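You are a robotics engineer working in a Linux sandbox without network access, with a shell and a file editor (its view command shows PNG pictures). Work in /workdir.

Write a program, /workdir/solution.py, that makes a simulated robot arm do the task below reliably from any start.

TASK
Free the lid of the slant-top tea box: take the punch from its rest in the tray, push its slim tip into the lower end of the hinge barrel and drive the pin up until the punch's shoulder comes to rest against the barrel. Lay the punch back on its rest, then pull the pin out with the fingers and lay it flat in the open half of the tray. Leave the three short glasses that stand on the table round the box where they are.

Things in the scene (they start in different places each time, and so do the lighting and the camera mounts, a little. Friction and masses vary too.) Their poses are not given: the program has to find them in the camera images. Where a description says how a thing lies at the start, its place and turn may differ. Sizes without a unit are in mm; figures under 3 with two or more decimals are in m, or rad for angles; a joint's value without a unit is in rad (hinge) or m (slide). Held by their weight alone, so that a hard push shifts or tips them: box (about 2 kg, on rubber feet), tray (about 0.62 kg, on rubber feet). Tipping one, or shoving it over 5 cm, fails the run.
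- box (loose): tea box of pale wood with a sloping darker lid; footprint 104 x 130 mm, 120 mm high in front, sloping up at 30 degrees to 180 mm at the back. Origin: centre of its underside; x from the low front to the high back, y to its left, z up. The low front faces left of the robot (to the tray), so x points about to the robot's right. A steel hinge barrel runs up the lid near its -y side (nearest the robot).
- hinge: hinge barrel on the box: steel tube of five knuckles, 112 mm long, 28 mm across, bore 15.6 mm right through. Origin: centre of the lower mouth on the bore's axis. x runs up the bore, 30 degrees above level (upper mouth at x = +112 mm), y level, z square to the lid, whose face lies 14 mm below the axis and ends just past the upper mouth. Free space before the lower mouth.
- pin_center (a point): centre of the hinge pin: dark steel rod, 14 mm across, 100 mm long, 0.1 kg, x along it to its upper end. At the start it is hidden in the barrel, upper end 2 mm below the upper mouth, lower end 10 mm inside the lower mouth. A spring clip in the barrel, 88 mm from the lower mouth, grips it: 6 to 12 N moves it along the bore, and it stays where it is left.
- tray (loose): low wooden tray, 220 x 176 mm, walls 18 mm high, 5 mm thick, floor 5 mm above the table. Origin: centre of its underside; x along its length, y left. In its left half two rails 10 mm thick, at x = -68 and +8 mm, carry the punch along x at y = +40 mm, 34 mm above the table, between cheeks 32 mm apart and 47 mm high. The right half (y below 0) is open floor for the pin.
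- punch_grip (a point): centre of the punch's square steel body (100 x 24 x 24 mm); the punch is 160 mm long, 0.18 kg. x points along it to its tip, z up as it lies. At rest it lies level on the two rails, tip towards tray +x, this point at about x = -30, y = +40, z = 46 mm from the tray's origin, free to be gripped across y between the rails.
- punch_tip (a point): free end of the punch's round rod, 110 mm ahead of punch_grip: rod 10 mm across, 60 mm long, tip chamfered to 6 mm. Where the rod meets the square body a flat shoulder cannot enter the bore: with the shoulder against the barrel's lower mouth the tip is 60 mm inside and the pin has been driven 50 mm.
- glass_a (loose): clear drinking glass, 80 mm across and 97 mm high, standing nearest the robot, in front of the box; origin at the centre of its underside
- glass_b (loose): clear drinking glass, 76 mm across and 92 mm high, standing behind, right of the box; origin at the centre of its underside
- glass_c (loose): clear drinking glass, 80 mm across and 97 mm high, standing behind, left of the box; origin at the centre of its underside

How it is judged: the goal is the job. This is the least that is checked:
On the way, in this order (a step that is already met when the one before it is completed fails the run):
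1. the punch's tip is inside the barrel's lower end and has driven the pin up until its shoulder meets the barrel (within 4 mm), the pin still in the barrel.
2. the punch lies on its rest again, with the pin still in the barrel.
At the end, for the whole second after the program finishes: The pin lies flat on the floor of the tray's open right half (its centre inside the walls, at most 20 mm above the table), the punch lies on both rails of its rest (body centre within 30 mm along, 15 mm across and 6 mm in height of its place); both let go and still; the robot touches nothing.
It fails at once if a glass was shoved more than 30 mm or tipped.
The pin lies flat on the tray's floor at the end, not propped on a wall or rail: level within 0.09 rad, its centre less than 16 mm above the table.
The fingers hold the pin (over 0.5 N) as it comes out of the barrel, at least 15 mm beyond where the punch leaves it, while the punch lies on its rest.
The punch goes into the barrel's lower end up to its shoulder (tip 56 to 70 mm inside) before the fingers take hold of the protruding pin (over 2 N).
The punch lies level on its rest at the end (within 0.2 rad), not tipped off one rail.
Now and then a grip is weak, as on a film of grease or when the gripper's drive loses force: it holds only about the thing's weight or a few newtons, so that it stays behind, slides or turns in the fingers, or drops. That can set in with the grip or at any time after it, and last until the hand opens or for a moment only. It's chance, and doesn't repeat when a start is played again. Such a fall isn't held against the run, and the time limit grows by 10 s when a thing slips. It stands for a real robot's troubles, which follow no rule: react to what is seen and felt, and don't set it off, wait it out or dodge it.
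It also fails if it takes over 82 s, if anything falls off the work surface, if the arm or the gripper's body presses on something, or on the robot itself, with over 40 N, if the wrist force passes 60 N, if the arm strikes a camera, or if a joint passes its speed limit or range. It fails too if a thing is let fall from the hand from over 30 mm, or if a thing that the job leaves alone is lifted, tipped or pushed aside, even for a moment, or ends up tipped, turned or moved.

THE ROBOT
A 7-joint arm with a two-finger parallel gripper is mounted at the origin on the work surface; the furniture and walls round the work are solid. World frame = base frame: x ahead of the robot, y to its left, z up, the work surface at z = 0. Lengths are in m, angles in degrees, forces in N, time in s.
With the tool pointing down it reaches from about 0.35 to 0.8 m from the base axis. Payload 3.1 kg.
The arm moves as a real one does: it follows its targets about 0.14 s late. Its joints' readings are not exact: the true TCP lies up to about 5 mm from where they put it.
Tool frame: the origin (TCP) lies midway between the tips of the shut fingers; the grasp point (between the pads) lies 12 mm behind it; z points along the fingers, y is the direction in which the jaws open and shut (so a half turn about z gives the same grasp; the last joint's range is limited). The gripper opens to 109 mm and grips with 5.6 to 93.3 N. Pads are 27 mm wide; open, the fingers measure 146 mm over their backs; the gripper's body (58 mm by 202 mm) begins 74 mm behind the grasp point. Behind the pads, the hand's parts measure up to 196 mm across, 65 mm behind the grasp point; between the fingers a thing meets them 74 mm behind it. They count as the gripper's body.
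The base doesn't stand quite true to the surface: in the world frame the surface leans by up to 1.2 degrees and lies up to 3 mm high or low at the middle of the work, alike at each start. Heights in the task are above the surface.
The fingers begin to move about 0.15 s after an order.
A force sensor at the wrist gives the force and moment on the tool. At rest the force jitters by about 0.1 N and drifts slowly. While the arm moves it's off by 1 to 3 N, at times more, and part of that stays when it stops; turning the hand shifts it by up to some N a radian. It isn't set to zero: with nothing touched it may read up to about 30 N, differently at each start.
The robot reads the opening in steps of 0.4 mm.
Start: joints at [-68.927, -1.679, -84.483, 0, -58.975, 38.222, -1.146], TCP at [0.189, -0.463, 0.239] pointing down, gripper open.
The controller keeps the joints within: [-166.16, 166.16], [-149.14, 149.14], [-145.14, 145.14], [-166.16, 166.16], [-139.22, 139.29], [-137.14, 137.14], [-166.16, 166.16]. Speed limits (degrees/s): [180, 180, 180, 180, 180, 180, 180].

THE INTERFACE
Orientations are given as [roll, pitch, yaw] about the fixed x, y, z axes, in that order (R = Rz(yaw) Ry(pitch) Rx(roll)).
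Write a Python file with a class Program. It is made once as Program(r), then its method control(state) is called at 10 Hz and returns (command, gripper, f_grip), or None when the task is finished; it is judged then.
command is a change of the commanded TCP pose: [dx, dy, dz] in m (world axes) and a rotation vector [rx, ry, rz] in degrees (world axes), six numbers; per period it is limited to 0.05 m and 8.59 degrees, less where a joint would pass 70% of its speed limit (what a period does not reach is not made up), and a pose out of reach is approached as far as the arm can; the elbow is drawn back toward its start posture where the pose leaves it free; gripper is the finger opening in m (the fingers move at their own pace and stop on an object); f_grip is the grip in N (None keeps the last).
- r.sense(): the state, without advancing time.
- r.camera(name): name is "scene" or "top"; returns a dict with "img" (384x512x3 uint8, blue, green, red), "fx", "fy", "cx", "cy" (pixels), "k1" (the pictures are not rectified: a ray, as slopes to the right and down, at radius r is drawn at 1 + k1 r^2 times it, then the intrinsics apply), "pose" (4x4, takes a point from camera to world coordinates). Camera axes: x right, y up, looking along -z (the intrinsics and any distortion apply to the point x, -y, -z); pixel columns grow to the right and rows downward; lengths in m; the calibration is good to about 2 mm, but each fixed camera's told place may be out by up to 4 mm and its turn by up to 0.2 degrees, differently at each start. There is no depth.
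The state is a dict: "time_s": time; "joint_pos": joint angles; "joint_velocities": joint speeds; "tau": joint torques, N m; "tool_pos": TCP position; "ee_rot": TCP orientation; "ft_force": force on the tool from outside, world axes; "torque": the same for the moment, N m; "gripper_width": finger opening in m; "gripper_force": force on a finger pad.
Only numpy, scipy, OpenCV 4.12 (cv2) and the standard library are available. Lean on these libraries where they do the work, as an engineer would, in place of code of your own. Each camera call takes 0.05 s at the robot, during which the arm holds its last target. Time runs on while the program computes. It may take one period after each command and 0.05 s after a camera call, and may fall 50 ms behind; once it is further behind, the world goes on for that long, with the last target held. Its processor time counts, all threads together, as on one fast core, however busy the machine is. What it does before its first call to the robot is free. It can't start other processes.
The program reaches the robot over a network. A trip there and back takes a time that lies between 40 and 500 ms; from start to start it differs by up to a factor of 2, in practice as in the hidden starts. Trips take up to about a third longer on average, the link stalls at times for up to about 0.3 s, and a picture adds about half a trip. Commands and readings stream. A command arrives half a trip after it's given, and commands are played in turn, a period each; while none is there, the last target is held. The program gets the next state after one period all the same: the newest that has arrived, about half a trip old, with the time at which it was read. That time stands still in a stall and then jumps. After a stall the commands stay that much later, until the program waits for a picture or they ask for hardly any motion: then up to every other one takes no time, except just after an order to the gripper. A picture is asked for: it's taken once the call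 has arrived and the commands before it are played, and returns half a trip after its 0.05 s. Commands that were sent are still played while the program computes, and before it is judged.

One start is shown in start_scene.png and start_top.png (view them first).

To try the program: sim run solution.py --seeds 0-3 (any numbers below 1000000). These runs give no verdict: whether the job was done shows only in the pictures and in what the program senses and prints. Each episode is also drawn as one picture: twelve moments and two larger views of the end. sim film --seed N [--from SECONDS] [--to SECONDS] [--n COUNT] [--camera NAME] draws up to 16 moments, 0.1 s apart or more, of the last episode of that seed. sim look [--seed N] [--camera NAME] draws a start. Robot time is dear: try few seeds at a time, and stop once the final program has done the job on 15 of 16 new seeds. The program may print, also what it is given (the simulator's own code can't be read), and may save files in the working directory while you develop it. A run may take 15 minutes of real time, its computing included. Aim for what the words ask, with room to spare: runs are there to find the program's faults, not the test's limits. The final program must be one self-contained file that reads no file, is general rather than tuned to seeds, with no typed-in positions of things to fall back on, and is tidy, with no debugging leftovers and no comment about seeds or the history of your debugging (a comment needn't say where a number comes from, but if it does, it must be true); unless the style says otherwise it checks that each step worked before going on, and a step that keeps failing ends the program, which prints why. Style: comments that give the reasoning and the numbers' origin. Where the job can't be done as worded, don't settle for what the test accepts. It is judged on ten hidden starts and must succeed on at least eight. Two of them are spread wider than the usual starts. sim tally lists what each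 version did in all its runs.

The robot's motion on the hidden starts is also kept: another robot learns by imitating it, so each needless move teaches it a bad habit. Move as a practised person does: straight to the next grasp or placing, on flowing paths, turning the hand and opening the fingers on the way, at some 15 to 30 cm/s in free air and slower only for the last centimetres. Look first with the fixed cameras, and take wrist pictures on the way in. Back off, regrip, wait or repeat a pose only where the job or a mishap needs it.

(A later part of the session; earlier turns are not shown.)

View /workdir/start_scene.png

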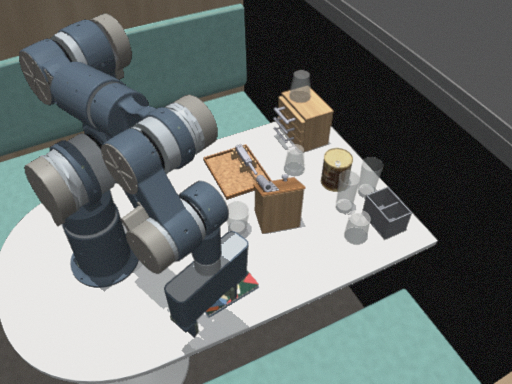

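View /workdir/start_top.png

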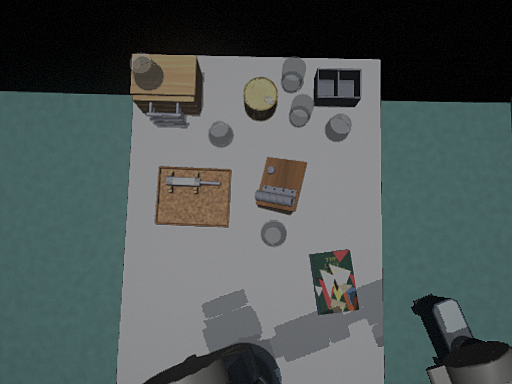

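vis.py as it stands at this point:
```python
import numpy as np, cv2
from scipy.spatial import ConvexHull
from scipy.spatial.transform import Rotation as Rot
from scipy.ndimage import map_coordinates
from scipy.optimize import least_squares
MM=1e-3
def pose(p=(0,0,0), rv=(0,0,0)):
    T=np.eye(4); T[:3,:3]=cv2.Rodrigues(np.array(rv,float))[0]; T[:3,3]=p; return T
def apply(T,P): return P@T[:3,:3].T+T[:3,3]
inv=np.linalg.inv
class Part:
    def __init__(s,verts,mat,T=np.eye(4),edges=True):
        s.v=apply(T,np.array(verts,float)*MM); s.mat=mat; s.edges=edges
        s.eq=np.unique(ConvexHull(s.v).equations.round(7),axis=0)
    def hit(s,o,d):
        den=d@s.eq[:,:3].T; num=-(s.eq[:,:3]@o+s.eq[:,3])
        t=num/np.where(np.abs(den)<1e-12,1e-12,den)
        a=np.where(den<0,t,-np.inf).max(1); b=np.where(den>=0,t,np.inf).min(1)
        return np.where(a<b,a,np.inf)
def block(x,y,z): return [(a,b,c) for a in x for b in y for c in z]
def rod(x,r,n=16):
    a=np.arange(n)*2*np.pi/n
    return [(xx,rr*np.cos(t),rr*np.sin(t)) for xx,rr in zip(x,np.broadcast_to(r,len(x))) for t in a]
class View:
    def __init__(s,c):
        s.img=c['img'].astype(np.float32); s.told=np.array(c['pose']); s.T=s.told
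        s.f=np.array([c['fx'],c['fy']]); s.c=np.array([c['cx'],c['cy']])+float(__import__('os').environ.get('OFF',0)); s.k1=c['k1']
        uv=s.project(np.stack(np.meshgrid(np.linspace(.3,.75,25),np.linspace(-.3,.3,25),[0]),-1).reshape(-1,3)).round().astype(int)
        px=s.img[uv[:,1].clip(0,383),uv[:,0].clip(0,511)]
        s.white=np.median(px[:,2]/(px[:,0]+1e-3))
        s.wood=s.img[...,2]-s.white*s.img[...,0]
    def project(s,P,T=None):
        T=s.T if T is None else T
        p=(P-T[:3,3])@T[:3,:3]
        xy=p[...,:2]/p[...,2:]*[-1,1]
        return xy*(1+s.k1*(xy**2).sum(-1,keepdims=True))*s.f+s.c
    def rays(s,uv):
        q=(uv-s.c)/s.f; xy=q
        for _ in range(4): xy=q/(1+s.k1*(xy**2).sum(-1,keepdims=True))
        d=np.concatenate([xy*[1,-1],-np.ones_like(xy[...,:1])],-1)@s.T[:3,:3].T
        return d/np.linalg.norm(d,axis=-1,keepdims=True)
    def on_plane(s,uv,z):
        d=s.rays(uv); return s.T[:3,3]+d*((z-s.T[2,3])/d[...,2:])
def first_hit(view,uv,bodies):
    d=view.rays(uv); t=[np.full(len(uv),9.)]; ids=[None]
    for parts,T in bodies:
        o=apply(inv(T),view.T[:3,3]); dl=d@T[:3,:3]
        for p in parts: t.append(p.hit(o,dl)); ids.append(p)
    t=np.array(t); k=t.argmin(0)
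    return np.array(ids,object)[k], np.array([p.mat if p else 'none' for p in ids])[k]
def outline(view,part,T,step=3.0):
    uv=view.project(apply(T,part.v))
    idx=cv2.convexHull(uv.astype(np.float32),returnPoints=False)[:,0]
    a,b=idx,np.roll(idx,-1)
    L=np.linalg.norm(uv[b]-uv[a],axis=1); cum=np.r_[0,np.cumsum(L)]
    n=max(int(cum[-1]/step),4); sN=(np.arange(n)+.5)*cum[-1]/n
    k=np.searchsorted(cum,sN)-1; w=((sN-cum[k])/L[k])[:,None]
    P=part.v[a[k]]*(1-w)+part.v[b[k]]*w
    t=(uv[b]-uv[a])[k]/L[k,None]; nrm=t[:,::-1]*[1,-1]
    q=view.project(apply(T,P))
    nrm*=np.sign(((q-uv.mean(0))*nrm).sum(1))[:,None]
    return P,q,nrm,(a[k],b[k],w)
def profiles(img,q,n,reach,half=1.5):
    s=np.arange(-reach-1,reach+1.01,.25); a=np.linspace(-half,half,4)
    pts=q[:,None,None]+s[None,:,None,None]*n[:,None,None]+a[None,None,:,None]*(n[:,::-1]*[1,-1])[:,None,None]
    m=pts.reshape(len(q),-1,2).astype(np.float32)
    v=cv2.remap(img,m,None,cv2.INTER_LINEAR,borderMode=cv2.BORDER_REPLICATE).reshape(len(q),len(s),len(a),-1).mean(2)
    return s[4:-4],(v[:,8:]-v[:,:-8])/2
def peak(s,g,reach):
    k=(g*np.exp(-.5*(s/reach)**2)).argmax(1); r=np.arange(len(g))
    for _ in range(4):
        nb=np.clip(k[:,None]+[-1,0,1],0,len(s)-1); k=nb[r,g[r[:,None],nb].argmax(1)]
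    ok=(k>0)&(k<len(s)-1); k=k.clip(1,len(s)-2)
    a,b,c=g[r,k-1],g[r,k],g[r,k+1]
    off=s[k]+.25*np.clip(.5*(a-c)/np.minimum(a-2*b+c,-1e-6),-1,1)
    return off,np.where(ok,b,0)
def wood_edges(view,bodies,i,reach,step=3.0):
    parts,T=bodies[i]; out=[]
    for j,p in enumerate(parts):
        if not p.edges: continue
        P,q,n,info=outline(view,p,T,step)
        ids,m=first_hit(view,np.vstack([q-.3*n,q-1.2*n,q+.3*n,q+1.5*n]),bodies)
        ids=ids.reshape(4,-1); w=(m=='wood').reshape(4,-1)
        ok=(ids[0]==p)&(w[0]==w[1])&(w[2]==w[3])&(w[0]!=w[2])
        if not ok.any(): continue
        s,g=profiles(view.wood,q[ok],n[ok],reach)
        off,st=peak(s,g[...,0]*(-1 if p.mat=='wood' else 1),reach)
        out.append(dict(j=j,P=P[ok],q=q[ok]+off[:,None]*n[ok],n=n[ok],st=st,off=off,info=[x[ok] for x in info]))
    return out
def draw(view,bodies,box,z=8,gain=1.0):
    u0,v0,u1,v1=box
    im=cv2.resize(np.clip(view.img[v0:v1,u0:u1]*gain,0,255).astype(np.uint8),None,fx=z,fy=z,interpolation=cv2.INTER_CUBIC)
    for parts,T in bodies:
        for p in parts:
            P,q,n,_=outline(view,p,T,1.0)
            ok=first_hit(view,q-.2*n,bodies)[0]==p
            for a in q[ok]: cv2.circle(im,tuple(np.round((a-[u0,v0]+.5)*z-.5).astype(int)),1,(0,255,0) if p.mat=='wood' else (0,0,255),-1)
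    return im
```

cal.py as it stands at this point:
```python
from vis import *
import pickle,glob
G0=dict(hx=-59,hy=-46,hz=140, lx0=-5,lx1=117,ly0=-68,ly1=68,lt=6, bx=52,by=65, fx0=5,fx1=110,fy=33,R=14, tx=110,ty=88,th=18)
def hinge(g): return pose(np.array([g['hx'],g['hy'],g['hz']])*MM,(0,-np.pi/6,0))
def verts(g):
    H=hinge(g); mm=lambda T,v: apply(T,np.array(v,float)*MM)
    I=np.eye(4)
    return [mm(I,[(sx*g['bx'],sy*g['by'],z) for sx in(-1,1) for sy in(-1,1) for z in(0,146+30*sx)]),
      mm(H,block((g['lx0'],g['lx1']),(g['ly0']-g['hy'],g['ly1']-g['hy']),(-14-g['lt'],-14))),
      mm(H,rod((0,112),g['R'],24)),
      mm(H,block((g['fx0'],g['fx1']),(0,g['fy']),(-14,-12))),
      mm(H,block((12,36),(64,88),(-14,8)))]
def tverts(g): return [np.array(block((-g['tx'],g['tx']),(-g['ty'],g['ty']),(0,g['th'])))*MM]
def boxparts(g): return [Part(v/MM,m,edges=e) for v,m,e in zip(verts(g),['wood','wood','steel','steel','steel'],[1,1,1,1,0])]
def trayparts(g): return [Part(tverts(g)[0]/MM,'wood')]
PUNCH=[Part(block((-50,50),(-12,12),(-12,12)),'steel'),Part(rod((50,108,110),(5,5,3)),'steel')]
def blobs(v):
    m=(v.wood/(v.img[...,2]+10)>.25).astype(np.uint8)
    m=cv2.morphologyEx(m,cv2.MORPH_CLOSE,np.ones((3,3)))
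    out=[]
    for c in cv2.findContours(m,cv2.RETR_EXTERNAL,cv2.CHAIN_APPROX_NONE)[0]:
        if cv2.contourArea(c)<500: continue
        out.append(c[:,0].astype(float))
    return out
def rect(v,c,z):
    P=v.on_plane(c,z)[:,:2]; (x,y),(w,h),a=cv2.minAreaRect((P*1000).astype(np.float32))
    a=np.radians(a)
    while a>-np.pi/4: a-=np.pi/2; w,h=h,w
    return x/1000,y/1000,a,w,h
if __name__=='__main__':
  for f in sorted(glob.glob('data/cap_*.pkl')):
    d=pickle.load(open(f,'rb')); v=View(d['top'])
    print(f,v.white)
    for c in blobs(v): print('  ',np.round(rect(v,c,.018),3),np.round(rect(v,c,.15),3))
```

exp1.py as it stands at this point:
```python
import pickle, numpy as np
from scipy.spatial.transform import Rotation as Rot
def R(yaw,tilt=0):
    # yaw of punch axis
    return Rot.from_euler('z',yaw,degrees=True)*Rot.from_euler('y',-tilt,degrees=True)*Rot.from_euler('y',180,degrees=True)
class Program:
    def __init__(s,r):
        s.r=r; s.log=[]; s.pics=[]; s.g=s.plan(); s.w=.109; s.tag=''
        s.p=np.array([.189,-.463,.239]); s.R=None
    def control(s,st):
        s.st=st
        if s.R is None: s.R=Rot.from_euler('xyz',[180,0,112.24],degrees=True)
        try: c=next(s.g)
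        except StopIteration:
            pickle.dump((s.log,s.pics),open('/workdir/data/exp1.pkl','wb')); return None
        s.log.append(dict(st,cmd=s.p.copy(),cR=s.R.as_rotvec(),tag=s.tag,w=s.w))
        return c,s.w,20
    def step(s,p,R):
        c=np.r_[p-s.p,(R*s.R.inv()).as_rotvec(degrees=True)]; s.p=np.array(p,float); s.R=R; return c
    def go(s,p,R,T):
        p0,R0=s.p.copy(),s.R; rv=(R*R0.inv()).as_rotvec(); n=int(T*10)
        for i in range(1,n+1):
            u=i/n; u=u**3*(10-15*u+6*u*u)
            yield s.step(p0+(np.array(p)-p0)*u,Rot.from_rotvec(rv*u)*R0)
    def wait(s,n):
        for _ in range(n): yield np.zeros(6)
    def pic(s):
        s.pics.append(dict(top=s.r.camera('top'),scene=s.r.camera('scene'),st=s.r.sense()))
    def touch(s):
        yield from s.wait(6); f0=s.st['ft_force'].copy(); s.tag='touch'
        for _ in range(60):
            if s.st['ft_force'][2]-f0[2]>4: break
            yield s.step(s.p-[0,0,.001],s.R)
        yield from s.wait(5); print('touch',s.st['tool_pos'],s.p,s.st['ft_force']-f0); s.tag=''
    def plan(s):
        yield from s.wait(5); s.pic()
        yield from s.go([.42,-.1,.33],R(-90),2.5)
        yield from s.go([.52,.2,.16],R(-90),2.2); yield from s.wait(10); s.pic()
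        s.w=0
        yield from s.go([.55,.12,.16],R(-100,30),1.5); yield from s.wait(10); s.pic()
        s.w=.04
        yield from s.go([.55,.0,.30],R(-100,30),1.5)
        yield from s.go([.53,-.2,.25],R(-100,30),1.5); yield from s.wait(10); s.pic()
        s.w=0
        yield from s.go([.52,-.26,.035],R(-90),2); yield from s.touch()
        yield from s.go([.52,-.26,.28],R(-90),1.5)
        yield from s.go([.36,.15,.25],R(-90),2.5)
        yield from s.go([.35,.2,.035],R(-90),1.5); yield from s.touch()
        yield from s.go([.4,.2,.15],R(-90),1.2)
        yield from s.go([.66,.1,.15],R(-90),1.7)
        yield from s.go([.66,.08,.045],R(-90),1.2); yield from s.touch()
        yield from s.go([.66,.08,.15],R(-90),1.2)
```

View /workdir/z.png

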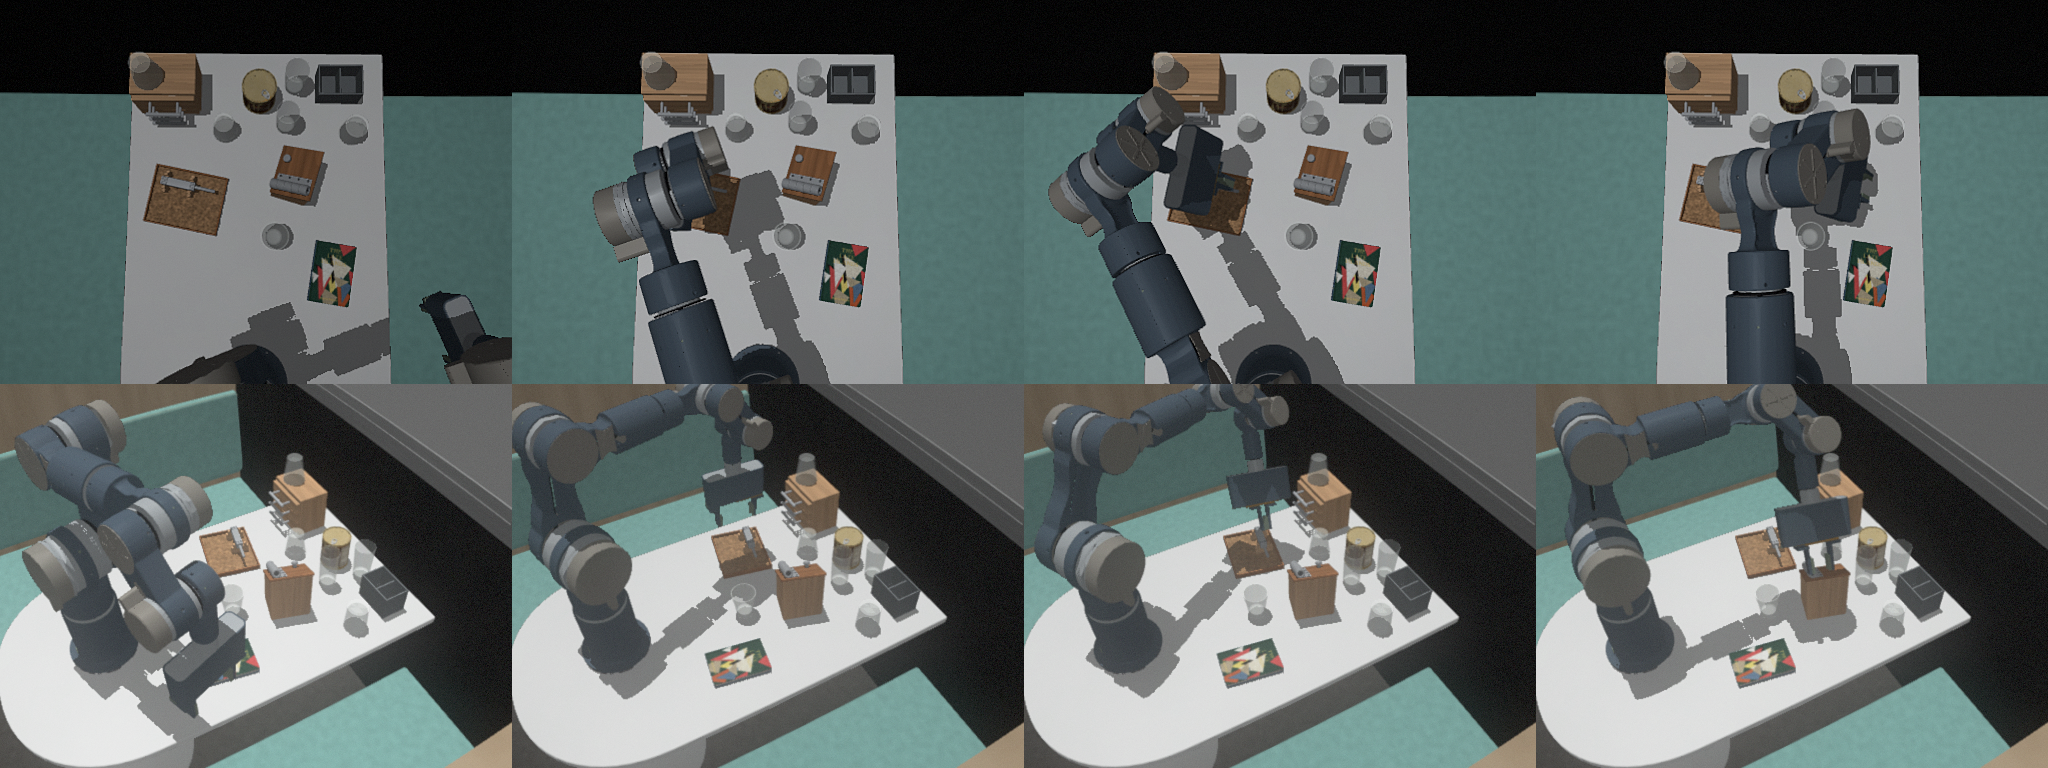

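```bash
cd /workdir; python3 - <<'E'
src=open('vis.py').read().replace("+float(__import__('os').environ.get('OFF',0))","")
open('vis.py','w').write(src)
c=open('cal.py').read().replace('from vis import *','').split("if __name__")[0]
c=c.replace("G0=dict(hx=-59,hy=-46,hz=140, lx0=-5,lx1=117,ly0=-68,ly1=68,lt=6, bx=52,by=65, fx0=5,fx1=110,fy=33,R=14, tx=110,ty=88,th=18)","G0=dict(hx=-59,hy=-46,hz=140, lx0=-5,lx1=117,ly0=-68,ly1=68,lt=5.3, bx=51,by=64, fx0=5,fx1=110,fy=33.6,R=14.4, tx=110,ty=88,th=18)")
e=open('exp1.py').read().split('    def plan')[0].replace("'/workdir/data/exp1.pkl'","'/workdir/data/exp2_%.5f.pkl'%s.pics[0]['top']['pose'][0,3]").replace('return c,s.w,20','return c,s.w,60').replace('[0,0,.001]','[0,0,.0005]').replace('>4:','>2:')
open('exp2.py','w').write(src+c+'''
TAB=np.array([-.008,np.radians(.25),np.radians(-.56)])
def table(tab): return pose((.55,0,tab[0]),(tab[1],tab[2],0))@pose((-.55,0,0))
def frames(x,tab):
    B=table(tab)@pose((x[0],x[1],0),(0,0,x[2])); Tr=table(tab)@pose((x[3],x[4],0),(0,0,x[5]))
    return B,Tr,Tr@pose((-.03+x[6],.04+x[7],.046),(0,0,x[8]))
def cam(v,e):
    T=v.told.copy(); T[:3,3]+=e[:3]; T[:3,:3]=cv2.Rodrigues(e[3:].copy())[0]@T[:3,:3]; return T
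def survey(d):
    vs=[View(d['top']),View(d['scene'])]; v=vs[0]; bl=blobs(v)
    t=min((rect(v,c,.018) for c in bl),key=lambda r:abs(r[3]-220)+abs(r[4]-176))
    b=min((rect(v,c,.15) for c in bl),key=lambda r:abs(r[3]-110)+abs(r[4]-150))
    x=np.r_[b[0]+.009,b[1]-.003,b[2],t[:3],np.zeros(15)]
    P=[boxparts(G0),trayparts(G0),PUNCH]
    for it,reach in enumerate([5,3,2,1.5]):
        bodies=list(zip(P,frames(x,TAB))); obs=[]
        for k,v in enumerate(vs):
            v.T=cam(v,x[9+6*k:15+6*k])
            for i in range(3 if it else 2):
                o=wood_edges(v,bodies,i,reach)
                if o: obs.append((k,i,*[np.concatenate([a[n][a['st']>4] for a in o]) for n in('P','q','n')]))
        def res(x):
            F=frames(x,TAB); C=[cam(v,x[9+6*k:15+6*k]) for k,v in enumerate(vs)]
            r=np.concatenate([((vs[k].project(apply(F[i],p),C[k])-q)*n).sum(1)/.3 for k,i,p,q,n in obs])
            r=np.sign(r)*reach*np.sqrt(np.log1p((r/reach)**2))
            return np.r_[r,x[9:]/np.tile([.003]*3+[.0023]*3,2),x[6:9]/[.005,.003,.03]]
        x=least_squares(res,x,x_scale='jac',max_nfev=6).x
    return frames(x,TAB)
'''+e+'''
    def goT(s,T,t): yield from s.go(T[:3,3],Rot.from_matrix(T[:3,:3]),t)
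    def plan(s):
        s.pic(); B,Tr,P=survey(s.pics[0]); up=pose((0,0,.0065)); H=up@B@hinge(G0); P=up@P
        G=pose((0,0,-.012),(0,np.pi,0)); s.w=.055
        print(P[:3,3],H[:3,3])
        yield from s.go([.42,-.1,.31],R(-90),2)
        yield from s.goT(pose((0,0,.07))@P@G,2); yield from s.wait(3); s.pic()
        yield from s.goT(P@G,1.2); yield from s.wait(4); s.pic(); s.tag='close'; s.w=0
        yield from s.wait(10); s.pic(); s.tag='lift'
        yield from s.goT(pose((0,0,.08))@P@G,1); s.tag=''
        for d in ((-.13,0,0),(-.16,.05,.08),(-.16,-.05,.12)):
            yield from s.goT(H@pose(d)@G,1.4); yield from s.wait(6); s.pic()
        yield from s.goT(pose((0,0,.04))@P@G,1.8); yield from s.wait(3); s.pic()
        yield from s.goT(pose((0,0,.004))@P@G,1); yield from s.touch(); s.w=.055; yield from s.wait(6)
        yield from s.goT(pose((0,0,.15))@P@G,1.2)
        yield from s.goT(H@pose((.14,0,.06))@G,1.8); yield from s.wait(6); s.pic()
''')
E
sim run exp2.py --seeds 0-2
```

```text
seed 0: ran (27.52 s, 0.22 s of it while the program computed)
  peaks (forces smoothed over 0.04 s; joint_speed as a share of its limit): {'wrist_N': 14.25, 'joint_speed': 0.41}
  printed:
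    [0.570243   0.2166832  0.04564599] [ 0.55869144 -0.0546628   0.13835445]
    touch [0.57089404 0.21708961 0.03292126] [0.57036028 0.21673556 0.03114668] [-3.28618964 -1.42218052 15.33419819]
seed 1: stopped at 19.49 s: the force at the wrist passed 60 N (19.49 s, 0.26 s of it while the program computed)
  peaks (forces smoothed over 0.04 s; joint_speed as a share of its limit): {'wrist_N': 60.79, 'joint_speed': 0.41}
  printed:
    [0.56969555 0.19885509 0.04556285] [ 0.51950022 -0.0267063   0.13809338]
seed 2: ran (26.84 s, 0.23 s of it while the program computed)
  peaks (forces smoothed over 0.04 s; joint_speed as a share of its limit): {'wrist_N': 22.78, 'joint_speed': 0.41}
  printed:
    [0.56798392 0.22064528 0.0456412 ] [ 0.53061337 -0.04780495  0.13810993]
    touch [0.5682884  0.22098339 0.03879323] [0.5681012  0.22069764 0.03614188] [-0.72405973  0.66506889  4.75131939]
seed 0 drawn, picture: /workdir/pics/film_20_0.png
seed 1 drawn, picture: /workdir/pics/film_20_1.png
seed 2 drawn, picture: /workdir/pics/film_20_2.png
3 run
```

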